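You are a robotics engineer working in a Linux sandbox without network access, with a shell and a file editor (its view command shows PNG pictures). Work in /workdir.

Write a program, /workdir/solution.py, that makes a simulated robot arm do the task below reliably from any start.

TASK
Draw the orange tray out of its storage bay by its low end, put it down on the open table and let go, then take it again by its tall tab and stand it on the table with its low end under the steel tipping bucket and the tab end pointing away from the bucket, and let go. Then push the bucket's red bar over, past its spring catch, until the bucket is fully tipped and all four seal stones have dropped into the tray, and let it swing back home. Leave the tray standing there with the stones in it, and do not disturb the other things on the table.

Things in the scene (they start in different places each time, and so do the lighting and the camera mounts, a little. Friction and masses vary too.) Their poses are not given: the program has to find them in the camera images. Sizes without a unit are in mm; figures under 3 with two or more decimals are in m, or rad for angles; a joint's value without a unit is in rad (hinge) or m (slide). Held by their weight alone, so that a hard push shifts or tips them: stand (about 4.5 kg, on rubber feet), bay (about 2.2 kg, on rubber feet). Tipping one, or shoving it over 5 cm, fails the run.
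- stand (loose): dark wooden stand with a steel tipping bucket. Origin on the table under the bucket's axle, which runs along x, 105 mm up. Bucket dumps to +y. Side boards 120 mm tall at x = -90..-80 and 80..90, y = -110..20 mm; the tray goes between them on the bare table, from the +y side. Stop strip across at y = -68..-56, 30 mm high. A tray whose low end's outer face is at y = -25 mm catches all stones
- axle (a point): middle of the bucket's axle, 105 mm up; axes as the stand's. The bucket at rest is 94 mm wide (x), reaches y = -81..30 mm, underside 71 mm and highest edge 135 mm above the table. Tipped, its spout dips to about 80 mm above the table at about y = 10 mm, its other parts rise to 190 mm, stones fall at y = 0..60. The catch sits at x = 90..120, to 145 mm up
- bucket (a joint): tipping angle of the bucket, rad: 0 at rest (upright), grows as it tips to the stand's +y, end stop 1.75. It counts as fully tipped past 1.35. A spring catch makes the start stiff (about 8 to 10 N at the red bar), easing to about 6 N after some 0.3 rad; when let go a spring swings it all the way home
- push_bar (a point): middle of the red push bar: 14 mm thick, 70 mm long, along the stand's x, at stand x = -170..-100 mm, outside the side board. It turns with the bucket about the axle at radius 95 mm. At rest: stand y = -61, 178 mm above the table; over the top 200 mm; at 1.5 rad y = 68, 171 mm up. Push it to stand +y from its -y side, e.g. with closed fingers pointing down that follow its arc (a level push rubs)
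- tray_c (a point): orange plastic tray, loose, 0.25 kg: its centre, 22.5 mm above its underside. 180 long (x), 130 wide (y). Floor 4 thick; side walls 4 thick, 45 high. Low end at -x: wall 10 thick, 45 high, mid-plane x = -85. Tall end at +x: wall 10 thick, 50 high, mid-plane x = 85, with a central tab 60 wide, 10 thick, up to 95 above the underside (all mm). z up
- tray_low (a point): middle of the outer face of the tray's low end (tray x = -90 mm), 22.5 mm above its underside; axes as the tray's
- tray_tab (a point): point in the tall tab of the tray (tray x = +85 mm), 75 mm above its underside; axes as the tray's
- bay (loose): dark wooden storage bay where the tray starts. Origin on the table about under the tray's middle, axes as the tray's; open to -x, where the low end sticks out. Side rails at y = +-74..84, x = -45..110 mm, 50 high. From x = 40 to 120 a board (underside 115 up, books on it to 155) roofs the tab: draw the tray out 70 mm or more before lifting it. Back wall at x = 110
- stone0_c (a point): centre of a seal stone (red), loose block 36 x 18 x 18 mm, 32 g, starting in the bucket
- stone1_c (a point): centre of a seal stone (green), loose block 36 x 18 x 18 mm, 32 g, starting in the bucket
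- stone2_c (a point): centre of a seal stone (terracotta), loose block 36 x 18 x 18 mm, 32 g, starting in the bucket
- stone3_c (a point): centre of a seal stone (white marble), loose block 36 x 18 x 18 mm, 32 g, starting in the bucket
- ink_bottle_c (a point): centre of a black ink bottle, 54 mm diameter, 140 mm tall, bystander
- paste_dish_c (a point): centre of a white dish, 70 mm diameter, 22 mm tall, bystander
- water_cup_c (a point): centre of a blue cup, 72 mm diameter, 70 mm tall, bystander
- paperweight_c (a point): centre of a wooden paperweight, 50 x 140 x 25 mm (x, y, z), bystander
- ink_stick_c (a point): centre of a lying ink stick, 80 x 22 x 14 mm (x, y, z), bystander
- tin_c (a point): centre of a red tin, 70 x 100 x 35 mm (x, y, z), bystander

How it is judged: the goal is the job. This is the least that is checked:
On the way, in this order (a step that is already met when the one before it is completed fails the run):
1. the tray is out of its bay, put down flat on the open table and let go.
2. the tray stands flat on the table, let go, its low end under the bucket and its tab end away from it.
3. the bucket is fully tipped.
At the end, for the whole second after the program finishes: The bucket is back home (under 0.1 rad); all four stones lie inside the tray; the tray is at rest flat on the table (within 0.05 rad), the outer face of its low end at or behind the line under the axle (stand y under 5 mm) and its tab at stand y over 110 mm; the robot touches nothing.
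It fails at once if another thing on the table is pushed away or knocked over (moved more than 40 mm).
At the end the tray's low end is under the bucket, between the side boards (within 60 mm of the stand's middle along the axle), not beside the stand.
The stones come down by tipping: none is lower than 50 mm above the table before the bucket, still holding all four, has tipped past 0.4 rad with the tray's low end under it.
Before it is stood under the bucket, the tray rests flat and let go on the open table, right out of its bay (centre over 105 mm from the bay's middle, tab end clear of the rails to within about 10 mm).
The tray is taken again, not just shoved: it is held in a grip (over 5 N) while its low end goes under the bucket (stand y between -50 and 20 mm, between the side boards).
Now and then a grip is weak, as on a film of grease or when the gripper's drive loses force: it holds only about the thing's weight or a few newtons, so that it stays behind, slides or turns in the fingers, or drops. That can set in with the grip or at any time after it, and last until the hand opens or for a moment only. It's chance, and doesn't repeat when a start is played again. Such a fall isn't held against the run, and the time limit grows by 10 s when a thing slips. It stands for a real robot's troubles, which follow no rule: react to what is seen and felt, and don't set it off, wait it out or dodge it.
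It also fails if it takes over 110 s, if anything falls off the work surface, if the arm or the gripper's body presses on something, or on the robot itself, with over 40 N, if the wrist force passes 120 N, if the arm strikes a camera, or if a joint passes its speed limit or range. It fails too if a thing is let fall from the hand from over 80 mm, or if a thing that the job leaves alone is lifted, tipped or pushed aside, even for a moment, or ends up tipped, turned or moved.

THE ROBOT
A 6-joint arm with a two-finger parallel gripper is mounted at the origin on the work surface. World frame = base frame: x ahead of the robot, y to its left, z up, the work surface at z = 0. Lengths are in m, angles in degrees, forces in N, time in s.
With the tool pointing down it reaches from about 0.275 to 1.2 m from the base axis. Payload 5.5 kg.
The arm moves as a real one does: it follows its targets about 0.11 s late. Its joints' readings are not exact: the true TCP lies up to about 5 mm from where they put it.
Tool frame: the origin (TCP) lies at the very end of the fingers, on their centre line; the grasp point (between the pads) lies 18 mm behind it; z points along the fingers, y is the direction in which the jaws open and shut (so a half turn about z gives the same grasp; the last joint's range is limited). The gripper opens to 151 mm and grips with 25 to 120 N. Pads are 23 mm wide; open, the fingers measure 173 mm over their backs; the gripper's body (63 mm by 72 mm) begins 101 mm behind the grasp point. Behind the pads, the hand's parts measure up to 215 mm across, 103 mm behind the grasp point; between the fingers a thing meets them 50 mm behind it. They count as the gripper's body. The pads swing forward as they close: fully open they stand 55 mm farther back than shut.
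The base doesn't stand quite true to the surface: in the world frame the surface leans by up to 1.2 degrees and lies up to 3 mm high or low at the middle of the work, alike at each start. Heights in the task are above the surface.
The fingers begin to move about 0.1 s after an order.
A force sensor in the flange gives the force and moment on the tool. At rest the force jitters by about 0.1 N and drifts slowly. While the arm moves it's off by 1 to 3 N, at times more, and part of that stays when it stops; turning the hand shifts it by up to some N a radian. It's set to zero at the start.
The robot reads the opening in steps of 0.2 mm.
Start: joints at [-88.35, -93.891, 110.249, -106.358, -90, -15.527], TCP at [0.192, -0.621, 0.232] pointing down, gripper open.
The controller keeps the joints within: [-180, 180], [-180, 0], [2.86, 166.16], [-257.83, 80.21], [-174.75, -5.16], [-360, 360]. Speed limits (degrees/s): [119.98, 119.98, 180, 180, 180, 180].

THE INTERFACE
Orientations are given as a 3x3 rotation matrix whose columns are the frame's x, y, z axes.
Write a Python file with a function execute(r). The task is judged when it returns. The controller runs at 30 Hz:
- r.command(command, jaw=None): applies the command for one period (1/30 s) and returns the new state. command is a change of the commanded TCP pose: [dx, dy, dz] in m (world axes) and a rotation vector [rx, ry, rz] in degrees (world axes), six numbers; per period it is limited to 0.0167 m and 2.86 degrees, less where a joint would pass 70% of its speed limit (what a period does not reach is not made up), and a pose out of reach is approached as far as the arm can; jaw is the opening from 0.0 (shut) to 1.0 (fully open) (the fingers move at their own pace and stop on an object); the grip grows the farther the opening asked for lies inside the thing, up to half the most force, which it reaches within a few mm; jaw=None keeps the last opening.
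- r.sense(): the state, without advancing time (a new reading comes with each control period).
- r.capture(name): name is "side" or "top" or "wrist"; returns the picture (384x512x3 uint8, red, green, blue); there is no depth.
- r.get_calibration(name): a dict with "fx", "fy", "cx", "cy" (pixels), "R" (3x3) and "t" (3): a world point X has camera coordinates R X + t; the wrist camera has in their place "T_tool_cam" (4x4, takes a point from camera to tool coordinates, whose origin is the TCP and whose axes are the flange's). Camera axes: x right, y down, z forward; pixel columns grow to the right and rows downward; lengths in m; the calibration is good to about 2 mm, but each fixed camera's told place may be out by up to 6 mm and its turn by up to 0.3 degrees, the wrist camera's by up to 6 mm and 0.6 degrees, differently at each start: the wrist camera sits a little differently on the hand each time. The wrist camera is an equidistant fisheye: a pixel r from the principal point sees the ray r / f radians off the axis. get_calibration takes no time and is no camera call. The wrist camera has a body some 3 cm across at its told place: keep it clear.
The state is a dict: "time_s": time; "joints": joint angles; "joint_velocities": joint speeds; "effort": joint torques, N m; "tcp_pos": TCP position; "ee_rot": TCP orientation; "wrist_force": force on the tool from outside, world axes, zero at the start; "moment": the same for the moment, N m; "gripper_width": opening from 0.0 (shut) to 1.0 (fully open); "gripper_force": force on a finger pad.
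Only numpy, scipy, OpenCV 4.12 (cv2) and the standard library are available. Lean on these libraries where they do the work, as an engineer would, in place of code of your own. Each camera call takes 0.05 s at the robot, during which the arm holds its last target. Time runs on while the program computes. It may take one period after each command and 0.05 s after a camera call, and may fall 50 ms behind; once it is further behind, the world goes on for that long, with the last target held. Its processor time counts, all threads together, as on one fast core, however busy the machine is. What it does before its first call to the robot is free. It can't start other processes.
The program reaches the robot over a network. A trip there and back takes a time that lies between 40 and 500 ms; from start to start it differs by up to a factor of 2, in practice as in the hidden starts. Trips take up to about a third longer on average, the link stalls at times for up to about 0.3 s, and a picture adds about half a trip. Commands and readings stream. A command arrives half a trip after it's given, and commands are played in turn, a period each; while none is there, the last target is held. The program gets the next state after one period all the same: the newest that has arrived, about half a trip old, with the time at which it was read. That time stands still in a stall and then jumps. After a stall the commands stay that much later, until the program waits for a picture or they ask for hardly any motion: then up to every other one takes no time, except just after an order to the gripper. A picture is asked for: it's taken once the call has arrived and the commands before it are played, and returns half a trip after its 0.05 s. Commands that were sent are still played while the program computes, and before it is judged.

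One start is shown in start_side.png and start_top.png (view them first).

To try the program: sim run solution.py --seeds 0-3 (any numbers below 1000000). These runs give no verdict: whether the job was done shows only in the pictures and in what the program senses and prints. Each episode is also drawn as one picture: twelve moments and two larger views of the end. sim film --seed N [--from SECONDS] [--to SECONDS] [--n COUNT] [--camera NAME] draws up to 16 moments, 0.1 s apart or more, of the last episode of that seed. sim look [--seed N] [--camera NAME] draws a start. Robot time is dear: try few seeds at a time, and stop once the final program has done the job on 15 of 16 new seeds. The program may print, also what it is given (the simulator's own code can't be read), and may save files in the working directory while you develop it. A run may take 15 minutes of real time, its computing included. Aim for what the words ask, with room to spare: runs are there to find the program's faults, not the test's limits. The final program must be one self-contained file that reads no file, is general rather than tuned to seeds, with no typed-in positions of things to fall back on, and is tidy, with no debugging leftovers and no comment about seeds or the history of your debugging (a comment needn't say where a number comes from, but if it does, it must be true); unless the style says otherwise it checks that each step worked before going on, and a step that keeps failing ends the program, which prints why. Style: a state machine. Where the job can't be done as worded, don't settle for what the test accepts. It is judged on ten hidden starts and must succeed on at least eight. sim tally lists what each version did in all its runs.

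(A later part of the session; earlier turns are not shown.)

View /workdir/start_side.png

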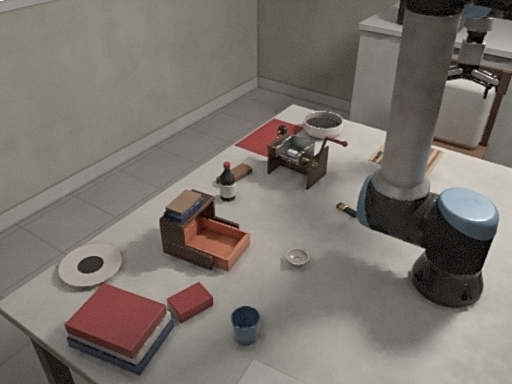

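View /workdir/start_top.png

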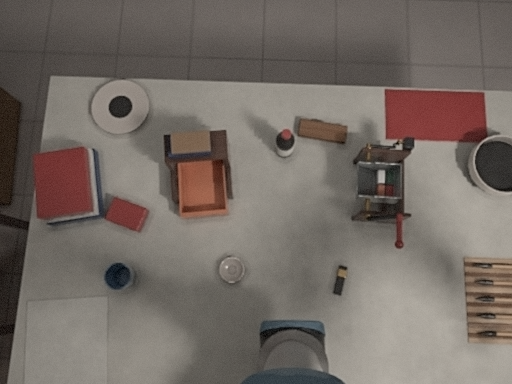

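```bash
cd /workdir; cat > solution.py <<'E'
"""Take the tray from its bay, stand it under the tipping bucket and tip the stones into it.

A state machine (class Job). Each state does one step, checks it and returns the next state.
A failed step leads to the state named in Job.recovery; one that keeps failing ends the program.
Things are found by fitting the outlines of box models to the pictures.
Poses are 4x4 matrices in the world frame; lengths are in m, angles in degrees unless noted.
"""
import itertools
from collections import Counter

import cv2
import numpy as np
from scipy import ndimage
from scipy.optimize import least_squares
from scipy.spatial.transform import Rotation

MM = 1e-3
RATE = 30                       # control periods per second
STROKE = 151 * MM               # full opening of the gripper
SURFACE = (-6.2 * MM, 0.0095, -0.0035)  # z = a + b x + c y, measured by touching the surface

OPENING = 46 * MM               # round a wall of the tray
RELEASE = 32 * MM
WALL = 10 * MM
FIRM_GRIP = 15.0                # N on a pad
CARRY_HEIGHT = 68 * MM          # of the tray's underside: over the bay's rails
SKIM_HEIGHT = 6 * MM            # under the bay's roof and under the bucket
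TRAVEL_HEIGHT = 260 * MM        # of the finger tips: over everything on the table
DRAWN_OUT = 78 * MM
LOW_END_GOAL = -29 * MM         # stand y of the outer face of the tray's low end
LOW_END_ENTRY = 55 * MM

AXLE_HEIGHT = 105 * MM
BAR_RADIUS = 95 * MM
BAR_REST = np.arcsin(-61 / 95)  # rad from the vertical
BAR_X = -138 * MM
BAR_STANDOFF = 18.5 * MM        # half a finger's width and half the bar's thickness
TIP_ANGLES = (1.56, 1.64)       # rad: first try, later tries

GOOD_FIT = 0.6                  # share of an outline that must lie on edges in the picture
MAX_FAILURES = 4                # of any one state


class StepFailed(Exception):
    """A step did not work; the message says why."""


# ---------------------------------------------------------------- geometry

def pose(xyz=(0, 0, 0), yaw=0.0):
    T = np.eye(4)
    T[:3, :3] = Rotation.from_euler("z", yaw, degrees=True).as_matrix()
    T[:3, 3] = xyz
    return T


def turn(rotvec):
    T = np.eye(4)
    T[:3, :3] = Rotation.from_rotvec(rotvec, degrees=True).as_matrix()
    return T


def apply(T, points):
    return np.asarray(points) @ T[:3, :3].T + T[:3, 3]


def relative(frame, T):
    return np.linalg.inv(frame) @ T


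def difference(start, end):
    """Shift and rotation vector, in world axes, that take one pose to another."""
    rotation = Rotation.from_matrix(end[:3, :3] @ start[:3, :3].T)
    return np.r_[end[:3, 3] - start[:3, 3], rotation.as_rotvec(degrees=True)]


def heading(T):
    return np.degrees(np.arctan2(T[1, 0], T[0, 0]))


def tilt(T):
    normal = np.array([-SURFACE[1], -SURFACE[2], 1.0])
    return np.degrees(np.arccos(min(1.0, T[:3, 2] @ normal / np.linalg.norm(normal))))


def height(points):
    """Height of points above the surface."""
    return points[..., 2] - SURFACE[0] - points[..., :2] @ SURFACE[1:]


def on_surface(xy, yaw):
    """Pose of a thing that stands flat on the surface."""
    lean = turn(np.degrees([SURFACE[2], -SURFACE[1], 0]))
    return pose((xy[0], xy[1], SURFACE[0] + np.dot(xy[:2], SURFACE[1:]))) @ lean @ pose(yaw=yaw)


def raised(T, dz):
    return pose((0, 0, dz)) @ T


def hand_at(xyz, yaw=-90.0):
    """Hand pointing down a frame's z axis; with the default yaw its jaws work along x."""
    return pose(xyz, yaw) @ turn((180, 0, 0))


def hand_for_view(thing, xy, camera_yaw, z=TRAVEL_HEIGHT):
    """Hand pose that puts the wrist camera about over a point of a thing."""
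    level = on_surface(apply(thing, (*xy, 0)), heading(thing))
    return level @ hand_at((0, 0, z), camera_yaw) @ pose((-88 * MM, 15 * MM, 0))


def boxes(*rows):
    """Boxes from rows of (x0, x1, y0, y1, z0, z1) in mm."""
    return np.array(rows, float).reshape(-1, 3, 2) * MM


def first_hit(frame, blocks, origin, rays):
    """Distance along each ray to the nearest of a frame's boxes, inf if it meets none."""
    inverse = np.linalg.inv(frame)
    directions = rays @ inverse[:3, :3].T
    t = (blocks - apply(inverse, origin)[:, None]) / (directions[:, None, :, None] + 1e-12)
    near, far = t.min(3).max(2), t.max(3).min(2)
    return np.where((near < far) & (far > 0), near, np.inf).min(1, initial=np.inf)


def lattice(xs, ys, pitch=12):
    """Points that cover a rectangle (given in mm) of the plane z = 0."""
    axes = [np.linspace(a, b, int((b - a) / pitch) + 2) for a, b in (xs, ys)]
    return np.array(list(itertools.product(*axes, [0]))) * MM


# ---------------------------------------------------------------- models of the things

def orangeness(image):
    return (image[..., 0] - image[..., 1]) / np.median(image[..., 1])


def darkness(image):
    return -0.6 * np.log(image[..., 1] + 20)


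class Model:
    """Boxes whose outline is fitted (solid), boxes round other parts that spoil that outline
    (clutter), and the image feature that is higher inside the outline than outside."""

    def __init__(self, solid, clutter, feature):
        self.solid, self.clutter, self.feature = solid, clutter, feature
        points, tangents = [], []
        for box, axis in itertools.product(solid, range(3)):
            length = np.ptp(box[axis])
            n = max(1, round(length / (7 * MM)))
            spans = list(box)
            spans[axis] = box[axis, 0] + length * (np.arange(n) + 0.5) / n
            points += itertools.product(*spans)
            tangents += [np.eye(3)[axis]] * (4 * n)
        self.points, self.tangents = np.array(points), np.array(tangents)


TRAY = Model(boxes((-90, 90, -65, 65, 0, 45), (80, 90, -65, 65, 45, 50), (80, 90, -30, 30, 50, 95)),
             boxes(), orangeness)
RAILS = boxes((-45, 110, -84, -74, 0, 50), (-45, 110, 74, 84, 0, 50))
BAY = Model(np.r_[RAILS, boxes((40, 120, -84, 84, 0, 125))],
            boxes((40, 120, -70, 70, 125, 155), (-90, 40, -65, 65, 0, 45)), darkness)
BAY_PARTS = np.r_[RAILS, boxes((40, 120, -84, 84, 115, 155), (110, 120, -84, 84, 0, 115),
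                               (40, 120, -84, -74, 0, 115), (40, 120, 74, 84, 0, 115))]
STAND = Model(boxes((-90, -80, -110, 20, 0, 120), (80, 90, -110, 20, 0, 120),
                    (-160, -105, -67, -55, 172, 184)),
              boxes((-47, 47, -81, 30, 71, 135), (90, 120, -115, -70, 95, 145),
                    (-80, 80, -110, -56, 0, 30), (-80, 80, -110, -100, 0, 100),
                    (-104, 104, -6, 6, 99, 111), (-104, -94, -68, -30, 140, 184),
                    (-104, -94, -36, 6, 99, 140), (-180, -160, -71, -51, 168, 188)), darkness)
STAND_PARTS = np.r_[STAND.solid, STAND.clutter]
HAND_PARTS = boxes((-16, 16, -40, 40, -45, 5), (-22, 22, -70, 70, -130, -35),
                   (-40, 40, -60, 60, -200, -100))

TRAY_CORNERS = np.array(list(itertools.product((-90, 90), (-65, 65), [0]))) * MM
TRAY_FOOTPRINT = lattice((-90, 90), (-65, 65))
HELD_FOOTPRINT = np.r_[TRAY_FOOTPRINT, lattice((-140, -90), (-22, 22))]
LOW_END_GRASP = hand_at((-85 * MM, 0, 16 * MM))
TAB_GRASP = hand_at((85 * MM, 0, 59 * MM))


# ---------------------------------------------------------------- vision

class View:
    """A picture together with the geometry of the camera that took it."""

    def __init__(self, image, calibration, hand):
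        self.image = cv2.GaussianBlur(image.astype(np.float32), (0, 0), 0.7)
        self.features = {f: f(self.image) for f in (orangeness, darkness)}
        self.focal = np.array([calibration["fx"], calibration["fy"]])
        self.centre = np.array([calibration["cx"], calibration["cy"]])
        self.hand = hand
        self.fisheye = "T_tool_cam" in calibration
        if self.fisheye:
            self.from_world = np.linalg.inv(hand @ calibration["T_tool_cam"])
        else:
            self.from_world = pose(calibration["t"])
            self.from_world[:3, :3] = calibration["R"]
        self.origin = np.linalg.inv(self.from_world)[:3, 3]

    def project(self, points):
        c = apply(self.from_world, points)
        r = np.hypot(c[..., 0], c[..., 1]) + 1e-12
        scale = np.arctan2(r, c[..., 2]) / r if self.fisheye else 1 / c[..., 2]
        return c[..., :2] * scale[..., None] * self.focal + self.centre

    def rays(self, pixels):
        q = (pixels - self.centre) / self.focal
        r = np.linalg.norm(q, axis=-1, keepdims=True) + 1e-12
        angle = r if self.fisheye else np.arctan(r)
        return np.concatenate([q / r * np.sin(angle), np.cos(angle)], -1) @ self.from_world[:3, :3]

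    def coloured(self, hues, least_saturation):
        hue, saturation, _ = cv2.split(cv2.cvtColor(self.image / 255, cv2.COLOR_RGB2HSV))
        return ((hue - hues[0]) % 360 < hues[1] - hues[0]) & (saturation > least_saturation)

    def patches(self, hues, least_saturation, least_pixels, z):
        """Centre, length, width and heading of each red or orange patch, taken to lie at height z."""
        mask = self.coloured(hues, least_saturation) & (self.features[orangeness] > 0.15)
        count, labels, stats, _ = cv2.connectedComponentsWithStats(mask.astype(np.uint8))
        for label in range(1, count):
            if stats[label, cv2.CC_STAT_AREA] >= least_pixels:
                rays = self.rays(np.argwhere(labels == label)[:, ::-1])
                points = self.origin + rays * (z - self.origin[2]) / rays[:, 2:]
                centre, size, angle = cv2.minAreaRect(points[:, :2].astype(np.float32))
                yield centre, max(size), min(size), angle + 90 * (size[1] > size[0])


def sample(image, pixels):
    p = pixels.astype(np.float32)
    return cv2.remap(image, p[..., 0], p[..., 1], cv2.INTER_LINEAR, borderMode=cv2.BORDER_REPLICATE)


def outline(view, model, T, hidden_by):
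    """The model's visible outline points, their pixels and their outward normals in the picture."""
    def meets(blocks, pixels):
        return np.isfinite(first_hit(T, blocks, view.origin, view.rays(pixels)))

    uv = view.project(apply(T, model.points))
    along = view.project(apply(T, model.points + MM * model.tangents)) - uv
    normal = along[:, ::-1] * (1, -1) / (np.linalg.norm(along, axis=1, keepdims=True) + 1e-9)
    ahead, behind = meets(model.solid, uv + 0.3 * normal), meets(model.solid, uv - 0.3 * normal)
    normal[ahead] *= -1
    limits = np.array(view.image.shape[1::-1]) - 4
    keep = (ahead != behind) & np.all((uv > 3) & (uv < limits), axis=1)
    points, uv, normal = model.points[keep], uv[keep], normal[keep]

    keep = ~meets(model.clutter, uv + 2 * normal) & ~meets(model.solid, uv + 3 * normal)
    distance = np.linalg.norm(apply(T, points) - view.origin, axis=1)
    for frame, blocks in [(view.hand, HAND_PARTS), *hidden_by]:
        keep &= first_hit(frame, blocks, view.origin, view.rays(uv)) > distance
    return points[keep], uv[keep], normal[keep]


def find_edges(feature, uv, normal, reach):
    """Pixel of the steepest fall of the feature near each point, and its strength from 0 to 1."""
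    steps = np.arange(-reach - 2, reach + 3)
    profile = sample(feature, uv[:, None] + steps[:, None] * normal[:, None])
    fall = profile[:, :-2] - profile[:, 2:]
    k = 1 + np.argmax(fall[:, 1:-1] * (1 - 0.5 * (steps[2:-2] / reach) ** 2), axis=1)
    before, peak, after = (fall[np.arange(len(k)), k + i] for i in (-1, 0, 1))
    fraction = (after - before) / np.maximum(2 * (2 * peak - before - after), 1e-6)
    offset = steps[k + 1] + np.clip(fraction, -1, 1)
    return uv + offset[:, None] * normal, np.clip((peak - 0.03) / 0.07, 0, 1)


def fit(model, guess, views, flat=True, hidden_by=(), reaches=(14, 9, 5, 3, 3)):
    """Refine a pose, in its own plane or freely, until the outline lies on the pictures' edges.

    Each picture may shift a little, for its calibration error. Returns the pose and the share
    of the outline that fits.
    """
    axes = [0, 1, 5] if flat else list(range(6))
    n = len(axes)
    prior = np.r_[np.full(n, 0.02), np.repeat([1.0 if v.fisheye else 0.5 for v in views], 2)]

    def moved(x):
        step = np.zeros(6)
        step[axes] = x[:n]
        change = turn(step[3:])
        change[:3, 3] = step[:3] * MM
        return guess @ change

    def misses(x):
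        T = moved(x)
        return np.concatenate([((view.project(apply(T, points)) + shift - edges) * normal).sum(1)
                               for (view, points, normal, edges, _), shift
                               in zip(matches, x[n:].reshape(-1, 2))])

    x = np.zeros(len(prior))
    for reach in reaches:
        matches = []
        for view, shift in zip(views, x[n:].reshape(-1, 2)):
            points, uv, normal = outline(view, model, moved(x), hidden_by)
            if len(points) < 10:
                return guess, 0.0
            edges, strength = find_edges(view.features[model.feature], uv + shift, normal, reach)
            matches.append((view, points, normal, edges, strength))
        strength = np.concatenate([match[-1] for match in matches])
        for _ in range(3):
            weight = strength / np.hypot(1, misses(x) / (reach / 4))
            x = least_squares(lambda x: np.r_[misses(x) * weight, x * prior], x, max_nfev=3,
                              method="dogbox", x_scale=20.0).x
    return moved(x), float(np.mean(strength * (np.abs(misses(x)) < 1.5)))


def best_fit(name, fits):
    T, quality = max(fits, key=lambda f: f[1], default=(None, 0.0))
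    if quality < GOOD_FIT:
        raise StepFailed(f"cannot make out the {name} (best fit {quality:.2f})")
    return T


def stand_guesses(view):
    """Poses of the stand that would make a slim red patch its push bar."""
    for centre, length, width, angle in view.patches((-20, 14), 0.35, 60, 178 * MM):
        if 60 * MM < length < 120 * MM and width < 35 * MM:
            for half_turn in (0, 180):
                yield on_surface(centre, angle + half_turn) @ pose((137 * MM, 61 * MM, 0))


def tray_guesses(view):
    """Poses of the tray that would put its low end at a side of a large orange patch."""
    for centre, length, width, angle in view.patches((7, 28), 0.42, 600, 40 * MM):
        if 85 * MM < width < 190 * MM and length < 250 * MM:
            for quarter, extent in enumerate((length, width, length, width)):
                yield on_surface(centre, angle + 90 * quarter) @ pose((90 * MM - extent / 2, 0, 0))


class TableMap:
    """Distances to the things on the table, all of them and the tall ones, from the top view."""
    CELL = 4 * MM
    SIZE = 220

    def __init__(self, top, bay, stand):
        self.corner = (bay[:2, 3] + stand[:2, 3]) / 2 - self.CELL * self.SIZE / 2
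        cells = np.indices((self.SIZE, self.SIZE)).transpose(1, 2, 0)
        ground = np.dstack([self.corner + self.CELL * cells, np.zeros(cells.shape[:2])])
        image = sample(top.image, top.project(ground))
        grey = image.mean(2)
        dark = grey < 0.4 * np.median(grey)
        coloured = np.ptp(image, axis=2) > 0.3 * image.max(2)
        edges = ndimage.gaussian_gradient_magnitude(np.log(grey + 10), 0.7) > 0.045

        rays = ground.reshape(-1, 3) - top.origin
        on_bay = first_hit(bay, np.r_[BAY_PARTS, TRAY.solid], top.origin, rays).reshape(grey.shape)
        taken = ndimage.binary_fill_holes(ndimage.binary_closing(dark | coloured | edges))
        taken &= ~ndimage.binary_dilation(np.isfinite(on_bay), iterations=5)
        labels, _ = ndimage.label(ndimage.binary_opening(taken, np.ones((3, 3))))
        # The things too tall for the carried tray are all dark, at least in part.
        tall = np.isin(labels, labels[dark]) & (labels > 0)

        x, y, _ = apply(np.linalg.inv(bay), ground).transpose(2, 0, 1) / MM
        bay_area = (np.abs(y) < 84) & (x > -45) & (x < 120)
        self.to_any = self.CELL * ndimage.distance_transform_edt(~((labels > 0) | bay_area))
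        self.to_tall = self.CELL * ndimage.distance_transform_edt(~(tall | bay_area & (x > 40)))

    def clearance(self, distances, poses, footprint):
        points = np.concatenate([apply(T, footprint) for T in poses])
        cells = (points[:, :2] - self.corner) / self.CELL
        return ndimage.map_coordinates(distances, cells.T, order=1).min()


def planar_path(start, via, end):
    """Curve of flat poses, as a function of 0..1, from start to end and drawn towards via."""
    yaw = heading(relative(start, end))

    def path(u):
        xy = (1 - u) ** 2 * start[:2, 3] + 2 * u * (1 - u) * via + u ** 2 * end[:2, 3]
        return on_surface(xy, heading(start) + u * yaw)
    return path


def tray_at_stand(stand, low_end_y, x=0.0):
    return stand @ pose((x, low_end_y + 90 * MM, 0), 90)


def choose_spot(table, stand):
    """Free place for the tray, turned as it will go in and near the line into the stand."""
    entry = tray_at_stand(stand, LOW_END_ENTRY)
    options = []
    for x, y in itertools.product(np.arange(-80, 81, 10) * MM, np.arange(100, 161, 10) * MM):
        spot = tray_at_stand(stand, y, x)
        room = min(table.clearance(table.to_any, [spot], HELD_FOOTPRINT),
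                   table.clearance(table.to_any, [(spot + entry) / 2], TRAY_FOOTPRINT))
        options.append((min(room, 35 * MM) - 0.15 * abs(x) - 0.05 * y, room, spot))
    _, room, spot = max(options, key=lambda option: option[0])
    if room < 8 * MM:
        raise StepFailed("no free place for the tray in front of the stand")
    return spot


def choose_route(table, start, spot):
    """Path to the spot that keeps the carried tray and the hand clear of the tall things."""
    middle = (start[:2, 3] + spot[:2, 3]) / 2
    options = []
    for offset in itertools.product(np.arange(-150, 151, 50) * MM, repeat=2):
        path = planar_path(start, middle + offset, spot)
        room = table.clearance(table.to_tall, map(path, np.linspace(0.1, 0.9, 9)), HELD_FOOTPRINT)
        options.append((min(room, 35 * MM) - 0.05 * np.hypot(*offset), room, path))
    _, room, path = max(options, key=lambda option: option[0])
    if room < 8 * MM:
        raise StepFailed("no free way to carry the tray")
    return path


def count_stones(view, tray):
    return 4


# ---------------------------------------------------------------- the arm

class Arm:
    """Streams smooth motions to the robot and keeps track of the pose last commanded."""

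    def __init__(self, robot):
        self.robot = robot
        self.state = robot.sense()
        self.target = self.hand
        self.jaw = None

    @property
    def hand(self):
        T = pose(self.state["tcp_pos"])
        T[:3, :3] = self.state["ee_rot"]
        return T

    @property
    def force(self):
        return np.array(self.state["wrist_force"])

    @property
    def width(self):
        return self.state["gripper_width"] * STROKE

    def step(self, target):
        self.state = self.robot.command(difference(self.target, target), self.jaw)
        self.target, self.jaw = target, None

    def wait(self, seconds, until=lambda: False):
        """Hold still; True if the condition was met in time."""
        for _ in range(round(seconds * RATE)):
            self.step(self.target)
            if until():
                return True
        return False

    def settle(self):
        """Wait until the readings show the arm at its target."""
        def arrived():
            error = difference(self.hand, self.target)
            return np.linalg.norm(error[:3]) < 0.5 * MM and np.linalg.norm(error[3:]) < 0.1
        if not self.wait(2.0, arrived):
            self.target = self.hand

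    def follow(self, path, seconds, until=lambda: False):
        """Run along path(0..1), easing in and out; True if the condition ended it early."""
        for u in np.sin(np.linspace(0, np.pi / 2, round(seconds * RATE) + 1)[1:]) ** 2:
            self.step(path(u))
            if until():
                return True
        return False

    def move(self, goal, speed=0.35, until=lambda: False):
        """Straight move with the given top speed; True if the condition ended it early."""
        start, change = self.target, difference(self.target, goal)

        def path(u):
            T = turn(u * change[3:]) @ start
            T[:3, 3] = start[:3, 3] + u * change[:3]
            return T
        seconds = max(np.linalg.norm(change[:3]) / speed, np.linalg.norm(change[3:]) / 75)
        return self.follow(path, max(0.4, seconds * np.pi / 2), until)

    def rise(self):
        gap = TRAVEL_HEIGHT - height(self.target[:3, 3])
        if gap > 10 * MM:
            self.move(raised(self.target, gap))

    def creep_down(self, distance, until):
        """Sink with the target never more than 1 mm ahead of the readings, which bounds the
        force of a hard contact however late they arrive."""
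        floor = self.target[2, 3] - distance
        for _ in range(6 * RATE):
            if until() or self.hand[2, 3] < floor + 0.3 * MM:
                return
            z = max(floor, self.hand[2, 3] - MM, self.target[2, 3] - 0.3 * MM)
            self.step(raised(self.target, min(0.0, z - self.target[2, 3])))

    def pushed(self, limit):
        """Condition that is met once the force has changed by limit from what it is now."""
        rest = self.force
        return lambda: np.linalg.norm(self.force - rest) > limit

    def open_to(self, opening):
        """Order an opening; the fingers move during whatever comes next."""
        self.jaw = opening / STROKE

    def await_opening(self, opening):
        self.open_to(opening)
        if not self.wait(2.5, lambda: abs(self.width - opening) < 2 * MM):
            raise StepFailed("the fingers did not reach their opening")

    def look(self, camera):
        self.settle()
        return View(self.robot.capture(camera), self.robot.get_calibration(camera), self.hand)


# ---------------------------------------------------------------- the job

class Job:
    def __init__(self, robot):
        self.arm = Arm(robot)
        self.stand = self.bay = self.tray = None    # poses, as last seen or left
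        self.table = self.spot = None
        self.grasp = None           # the hand's pose in the tray's frame, while it is held
        self.seen_in_hand = None    # the tray's pose in the hand's frame, as the camera saw it
        self.put_down = False       # the tray has been put down on the open table
        self.inserted = False       # the tray has been carried under the bucket in a firm grip
        self.tips = 0
        self.recovery = {
            self.survey: self.survey,
            self.inspect_stand: self.inspect_stand,
            self.inspect_bay: self.inspect_bay,
            self.grip_low_end: self.let_go,
            self.draw_out: self.let_go,
            self.carry: self.let_go,
            self.set_on_table: self.let_go,
            self.let_go: self.let_go,
            self.find_tray: self.find_tray,
            self.grip_tab: self.let_go,
            self.insert: self.let_go,
            self.tip_bucket: self.find_tray,
            self.check_result: self.find_tray,
        }

    def run(self):
        failures = Counter()
        state = self.survey
        while state is not None:
            self.say(state.__name__)
            try:
                state = state()
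            except StepFailed as reason:
                self.say(f"{state.__name__} failed: {reason}")
                failures[state] += 1
                if failures[state] >= MAX_FAILURES:
                    self.say(f"giving up, {state.__name__} keeps failing: {reason}")
                    self.lower_and_release()
                    self.arm.rise()
                    return
                state = self.recovery[state]
        self.say("done: the stones are in the tray and the bucket is home")

    def say(self, text):
        print(f"{self.arm.state['time_s']:6.1f} s  {text}")

    # ---- states

    def survey(self):
        """Find the stand, the bay and the free table with the fixed cameras."""
        views = top, _ = self.arm.look("top"), self.arm.look("side")
        self.stand = best_fit("stand", (fit(STAND, T, views) for T in stand_guesses(top)))
        self.bay = best_fit("bay", (fit(BAY, T, views) for T in tray_guesses(top)))
        self.table = TableMap(top, self.bay, self.stand)
        self.spot = choose_spot(self.table, self.stand)
        return self.inspect_stand

    def inspect_stand(self):
        self.arm.open_to(OPENING)
        self.arm.move(hand_for_view(self.stand, (-30 * MM, -35 * MM), -90, 290 * MM))
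        self.stand = best_fit("stand", [fit(STAND, self.stand, [self.arm.look("wrist")])])
        return self.inspect_bay

    def inspect_bay(self):
        self.arm.move(hand_for_view(self.bay, (-40 * MM, 0), -90))
        views = [self.arm.look("wrist")]
        self.bay = best_fit("bay", [fit(BAY, self.bay, views)])
        self.tray = best_fit("tray", [fit(TRAY, self.bay, views, hidden_by=self.occluders())])
        return self.grip_low_end

    def grip_low_end(self):
        self.grip(LOW_END_GRASP)
        return self.draw_out

    def draw_out(self):
        """Pull the tab out from under the roof, then lift the tray over the rails."""
        x, y, _ = relative(self.bay, self.tray)[:3, 3]
        outward = -self.bay[:3, 0]
        if x > -DRAWN_OUT and abs(y) < 40 * MM:
            self.move_tray(raised(self.tray, 2 * MM), 0.05)
            self.move_tray(pose((x + DRAWN_OUT) * outward) @ self.tray, 0.10)
        lifted = raised(on_surface(self.tray[:2, 3], heading(self.tray)), CARRY_HEIGHT)
        if x > -DRAWN_OUT - 20 * MM and abs(y) < 150 * MM:
            lifted = pose(20 * MM * outward) @ lifted
        if tilt(self.tray) > 3:
            self.move_tray(raised(self.tray, 25 * MM), 0.08)
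        self.move_tray(lifted, 0.12)
        self.check_in_hand()
        return self.carry

    def carry(self):
        path = choose_route(self.table, self.tray, self.spot)
        length = np.linalg.norm(difference(self.tray, self.spot)[:3])
        angle = abs(heading(relative(self.tray, self.spot)))
        fault = self.grip_watch()
        self.arm.follow(lambda u: raised(path(u), CARRY_HEIGHT) @ self.grasp,
                        max(0.5, length / 0.14, angle / 40), fault)
        self.confirm_grip(fault)
        self.move_tray(raised(self.spot, 15 * MM), 0.12)
        return self.set_on_table

    def set_on_table(self):
        self.check_in_hand()
        self.lower_and_release()
        self.put_down = True
        return self.find_tray

    def let_go(self):
        """After a failed grip or carry: lower the tray where it is and open the hand."""
        self.lower_and_release()
        return self.find_tray

    def find_tray(self):
        """See where the tray is, and go on with what that calls for."""
        self.arm.rise()
        self.arm.open_to(OPENING)
        if not self.put_down:
            self.arm.move(hand_for_view(self.tray, (-20 * MM, 0), -90))
            self.tray = self.locate_tray(self.arm.look("wrist"))
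            return self.grip_low_end

        # Tray and stand in one picture: the camera's own error drops out between them.
        between = relative(self.stand, self.tray)[:2, 3] / 2
        self.arm.move(hand_for_view(self.stand, between, 0, 290 * MM))
        view = self.arm.look("wrist")
        self.stand = best_fit("stand", [fit(STAND, self.stand, [view],
                                            hidden_by=[(self.tray, TRAY.solid)])])
        self.tray = self.locate_tray(view)
        if self.inserted and self.tray_in_place():
            return self.tip_bucket
        if not self.inserted and tilt(self.tray) > 3:
            self.put_down = False
            return self.grip_low_end
        return self.grip_tab

    def grip_tab(self):
        self.inserted = False
        self.grip(TAB_GRASP)
        return self.insert

    def insert(self):
        """Line the tray up in front of the stand, carry its low end under the bucket, let go."""
        self.move_tray(raised(self.tray, SKIM_HEIGHT), 0.05)
        self.move_tray(raised(tray_at_stand(self.stand, LOW_END_ENTRY), SKIM_HEIGHT), 0.10)
        self.check_in_hand()
        self.move_tray(raised(tray_at_stand(self.stand, LOW_END_GOAL), SKIM_HEIGHT), 0.07)
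        self.lower_and_release()
        self.inserted = True
        return self.find_tray

    def tip_bucket(self):
        """Feel for the bar with shut fingers, push it round its arc, and lead it back."""
        arm = self.arm
        goal = TIP_ANGLES[min(self.tips, 1)]
        self.tips += 1

        def behind_bar(angle, standoff):
            y = BAR_RADIUS * np.sin(BAR_REST + angle) - standoff
            z = BAR_RADIUS * np.cos(BAR_REST + angle) + AXLE_HEIGHT - 18 * MM
            return self.stand @ hand_at((BAR_X, y, z))

        start = behind_bar(0, BAR_STANDOFF + 20 * MM)
        arm.open_to(1.5 * MM)
        arm.move(raised(start, 70 * MM))
        arm.move(start, 0.12)
        arm.settle()
        rest = arm.force

        def load():
            return (rest - arm.force) @ self.stand[:3, 1]

        touched = arm.move(behind_bar(0, BAR_STANDOFF - 20 * MM), 0.03, lambda: load() > 4)
        if not (touched or arm.wait(0.6, lambda: load() > 4)):
            raise StepFailed("the fingers did not meet the bar")
        standoff = BAR_RADIUS * np.sin(BAR_REST) - relative(self.stand, arm.hand)[1, 3]
        reached = relative(self.stand, arm.target)[1, 3] + standoff
        first = np.arcsin(reached / BAR_RADIUS) - BAR_REST
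        arm.move(behind_bar(first, standoff))

        jammed = arm.follow(lambda u: behind_bar(first + u * (goal - first), standoff), 3.5,
                            lambda: load() > 20)
        arm.wait(0.3 if jammed else 1.5)
        held = load()
        reached = relative(self.stand, arm.target)[1, 3] + standoff
        last = np.arcsin(reached / BAR_RADIUS) - BAR_REST
        self.say(f"bucket at {last:.2f} rad, {held:.1f} N on the bar")
        arm.follow(lambda u: behind_bar((1 - u) * last, standoff), 2.0)
        arm.move(start, 0.1)
        if last < 1.45 or held < 2:
            raise StepFailed("the bucket was not pushed fully over")
        return self.check_result

    def check_result(self):
        """Look in over the tab: the bucket must be home, the tray in place, the stones in it."""
        self.arm.rise()
        self.arm.move(hand_for_view(self.stand, (0, 170 * MM), 0, 230 * MM))
        view = self.arm.look("wrist")
        self.tray = self.locate_tray(view)
        if not self.tray_in_place():
            raise StepFailed("the tray is out of place")
        stones = count_stones(view, self.tray)
        if stones < 4:
            raise StepFailed(f"only {stones} stones to be seen in the tray")
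        return None

    # ---- seeing the tray

    def occluders(self):
        return [(self.bay, BAY_PARTS), (self.stand, STAND_PARTS)]

    def locate_tray(self, view):
        """Pose of the loose tray: flat about where it was left, or else however it has fallen."""
        hidden = self.occluders()
        left = on_surface(self.tray[:2, 3], heading(self.tray))
        flat, quality = fit(TRAY, left, [view], hidden_by=hidden)
        if quality > 0.85 and tilt(fit(TRAY, flat, [view], False, hidden, (5, 3, 3))[0]) < 3:
            return flat

        views = [view, self.arm.look("side")]
        places = [self.tray] + [T for T in tray_guesses(view) if abs(heading(relative(left, T))) < 45]
        leans = [turn(v) for v in ((0, 0, 0), (18, 0, 0), (-18, 0, 0), (0, -15, 0), (0, 15, 0))]
        fits = []
        for lean, place in itertools.product(leans, places):
            guess = place @ lean
            guess = raised(guess, -height(apply(guess, TRAY_CORNERS)).min())
            fits.append(fit(TRAY, guess, views, False, hidden, (24, 16, 9, 5, 3, 3)))
            if fits[-1][1] > 0.88:
                break
        tray = best_fit("tray", fits)
        if tilt(tray) < 4:
            flat = on_surface(tray[:2, 3], heading(tray))
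            return best_fit("tray", [fit(TRAY, flat, [view], hidden_by=hidden)])
        return raised(tray, -height(apply(tray, TRAY_CORNERS)).min())

    def tray_in_place(self):
        low_end = relative(self.stand, self.tray) @ pose((-90 * MM, 0, 0), -90)
        x, y, _ = low_end[:3, 3] / MM
        self.say(f"low end at stand x {x:.0f} mm, y {y:.0f} mm, turned {heading(low_end):.1f} deg")
        return abs(x) < 18 and -50 < y < -15 and abs(heading(low_end)) < 8 and tilt(self.tray) < 3

    # ---- holding the tray

    def grip(self, grasp):
        """Come down round a wall of the tray, close on it, and note how it sits in the hand."""
        arm = self.arm
        fingertips = np.array(list(itertools.product((-12, 12), (-35, 35), [0]))) * MM
        lowest = height(apply(self.tray @ grasp, fingertips)).min()
        grasp = raised(grasp, max(0.0, 8 * MM - lowest))
        arm.move(self.tray @ raised(grasp, 70 * MM))
        arm.settle()
        if arm.move(self.tray @ grasp, 0.08, arm.pushed(12)):
            arm.move(self.tray @ raised(grasp, 70 * MM), 0.1)
            raise StepFailed("the fingers struck something on the way down")
        arm.open_to(0.0)
        if not arm.wait(2.0, lambda: arm.state["gripper_force"] > FIRM_GRIP and arm.width < 1.4 * WALL):
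            raise StepFailed("no firm grip on the tray")
        arm.wait(0.15)
        if arm.width < 0.6 * WALL:
            raise StepFailed("the fingers closed on nothing")
        self.grasp = grasp
        view = arm.look("wrist")
        seen = best_fit("tray in the hand", [fit(TRAY, self.tray, [view], False, self.occluders())])
        self.seen_in_hand = relative(view.hand, seen)

    def grip_watch(self):
        """Condition that gives the trouble, if there is any, with the tray in the hand."""
        arm, bumped = self.arm, self.arm.pushed(12)

        def fault():
            if abs(arm.width - WALL) > 0.4 * WALL:
                return "the tray has slipped in the fingers or out of them"
            if arm.state["gripper_force"] < FIRM_GRIP:
                return "the grip has gone weak"
            return "the tray has met something" if bumped() else None
        return fault

    def confirm_grip(self, fault):
        trouble = fault()
        self.tray = (self.arm.hand if trouble else self.arm.target) @ np.linalg.inv(self.grasp)
        if trouble:
            raise StepFailed(trouble)

    def move_tray(self, goal, speed):
        fault = self.grip_watch()
        self.arm.move(goal @ self.grasp, speed, fault)
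        self.confirm_grip(fault)

    def slip_in_hand(self):
        """How the tray has moved since it was gripped, in its own frame; None if it is not seen."""
        view = self.arm.look("wrist")
        expected = view.hand @ self.seen_in_hand
        for reaches in ((5, 3, 3), (24, 16, 9, 5, 3, 3)):
            seen, quality = fit(TRAY, expected, [view], False, self.occluders(), reaches)
            if quality > 0.75:
                return relative(expected, seen)
        return None

    def check_in_hand(self):
        fault = self.grip_watch()
        slip = self.slip_in_hand()
        self.confirm_grip(fault)
        if slip is None:
            raise StepFailed("the tray is not where it was in the hand")
        shift = np.linalg.norm(apply(slip, TRAY_CORNERS) - TRAY_CORNERS, axis=1).max()
        self.say(f"tray has moved {shift / MM:.1f} mm in the hand")
        if shift > 9 * MM:
            raise StepFailed("the tray has slid or turned in the fingers")

    def lower_and_release(self):
        """Lower the tray, if it is still held, until it is borne, and open the fingers."""
        arm = self.arm
        arm.settle()
        if self.grasp is not None and arm.width > 0.5 * WALL:
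            touched = arm.pushed(6)
            gap = height(apply(arm.target @ np.linalg.inv(self.grasp), (self.grasp[0, 3], 0, 0)))
            if gap < 10 * MM or not arm.move(raised(arm.target, 6 * MM - gap), 0.05, touched):
                arm.creep_down(min(gap, 6 * MM) + 1.5 * MM, touched)
            self.tray = arm.hand @ np.linalg.inv(self.grasp)
        self.grasp = self.seen_in_hand = None
        arm.await_opening(RELEASE)


def execute(r):
    Job(r).run()
E
cat > wrap.txt <<'E'

import pickle as _pk
class _Rec:
    def __init__(s,r): s.r=r; s.pics=[]; s.st=[]
    def sense(s): return s.r.sense()
    def get_calibration(s,n): return s.r.get_calibration(n)
    def command(s,c,j=None):
        x=s.r.command(c,j); s.st.append(x); return x
    def capture(s,n):
        im=s.r.capture(n); s.pics.append((n,im,s.r.get_calibration(n),s.r.sense())); return im
_fit=fit; _fits=[]
def fit(model,guess,views,*a,**k):
    T,q=_fit(model,guess,views,*a,**k)
    _fits.append((len(_R.pics),{id(TRAY):'TRAY',id(BAY):'BAY',id(STAND):'STAND'}[id(model)],T,q,len(views)))
    return T,q
def execute(r):
    global _R
    _R=_Rec(r); j=Job(_R); tag=int(abs(r.get_calibration('top')['t'][0])*1e6)
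    try: j.run()
    finally:
        print('tag',tag,' '.join(f'{f[0]}{f[1][0]}:{f[3]:.2f}' for f in _fits))
        _pk.dump(dict(pics=_R.pics,st=_R.st,fits=_fits,bay=j.bay,stand=j.stand,tray=j.tray),open(f'/workdir/d/r_{tag}.pk','wb'))
E
cat > t2.py <<'E'
from solution import *
import pickle,glob,time,sys
def mk(l):
    T=pose(l[3]['tcp_pos']); T[:3,:3]=l[3]['ee_rot']; return View(l[1],l[2],T)
if __name__=='__main__':
  O=[]
  for f in sorted(glob.glob(sys.argv[1])):
    L=pickle.load(open(f,'rb')); L=L['pics'] if isinstance(L,dict) else L
    V=[mk(l) for l in L[:2]]; t=time.time()
    a=[fit(STAND,T,V) for T in stand_guesses(V[0])]; b=[fit(BAY,T,V) for T in tray_guesses(V[0])]
    S=best_fit('s',a); B=best_fit('b',b); t1=time.time()
    m=TableMap(V[0],B,S); sp=choose_spot(m,S); t2=time.time(); p=choose_route(m,B@pose((-.098,0,0)),sp)
    print(f,[round(x[1],2) for x in a],[round(x[1],2) for x in b],S[:2,3].round(3),round(heading(S)),B[:2,3].round(3),round(heading(B)),'spot',(relative(S,sp)[:2,3]*1e3).round(),'room',round(1e3*m.clearance(m.to_any,[sp],HELD_FOOTPRINT)),round(1e3*m.clearance(m.to_tall,map(p,np.linspace(0,1,20)),HELD_FOOTPRINT)),'draw',round(1e3*m.clearance(m.to_any,[B@pose((-.08,0,0))],np.r_[lattice((-90,-70),(-65,65)),lattice((-105,-90),(-12,12))])),round(t1-t,2),round(t2-t1,2),round(time.time()-t2,2))
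    cells=np.indices((m.SIZE,m.SIZE)).transpose(1,2,0); g=np.dstack([m.corner+m.CELL*cells,np.zeros(cells.shape[:2])])
    im=sample(V[0].image,V[0].project(g))[...,::-1].copy(); im[m.to_any==0,1]+=70; im[m.to_tall==0,2]+=110
    im=cv2.resize(im.clip(0,255).astype(np.uint8),None,fx=2,fy=2)
    for u in np.linspace(0,1,5):
        c=(apply(p(u),TRAY_CORNERS[[0,1,3,2]])[:,:2]-m.corner)/m.CELL*2; cv2.polylines(im,[c[:,::-1].astype(np.int32)],True,(255,0,0))
    O.append(im[::-1,::-1])
  while len(O)%4: O.append(O[0]*0)
  cv2.imwrite('m.png',np.vstack([np.hstack(O[i:i+4]) for i in range(0,len(O),4)]))
E
python3 t2.py 'd/p1_*'
```

View /workdir/m.png

```text
d/p1_107006.pk [0.82, 0.17] [0.28, 0.27, 0.84, 0.32] [ 0.603 -0.175] 10 [0.621 0.235] -5 spot [  0. 190.] room 37 34 draw 22 0.33 0.18 0.02
Traceback (most recent call last):
  File "/workdir/t2.py", line 12, in <module>
    m=TableMap(V[0],B,S); sp=choose_spot(m,S); t2=time.time(); p=choose_route(m,B@pose((-.098,0,0)),sp)
                                                                 ~~~~~~~~~~~~^^^^^^^^^^^^^^^^^^^^^^^^^^
  File "/workdir/solution.py", line 404, in choose_route
    raise StepFailed("no free way to carry the tray")
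solution.StepFailed: no free way to carry the tray
```

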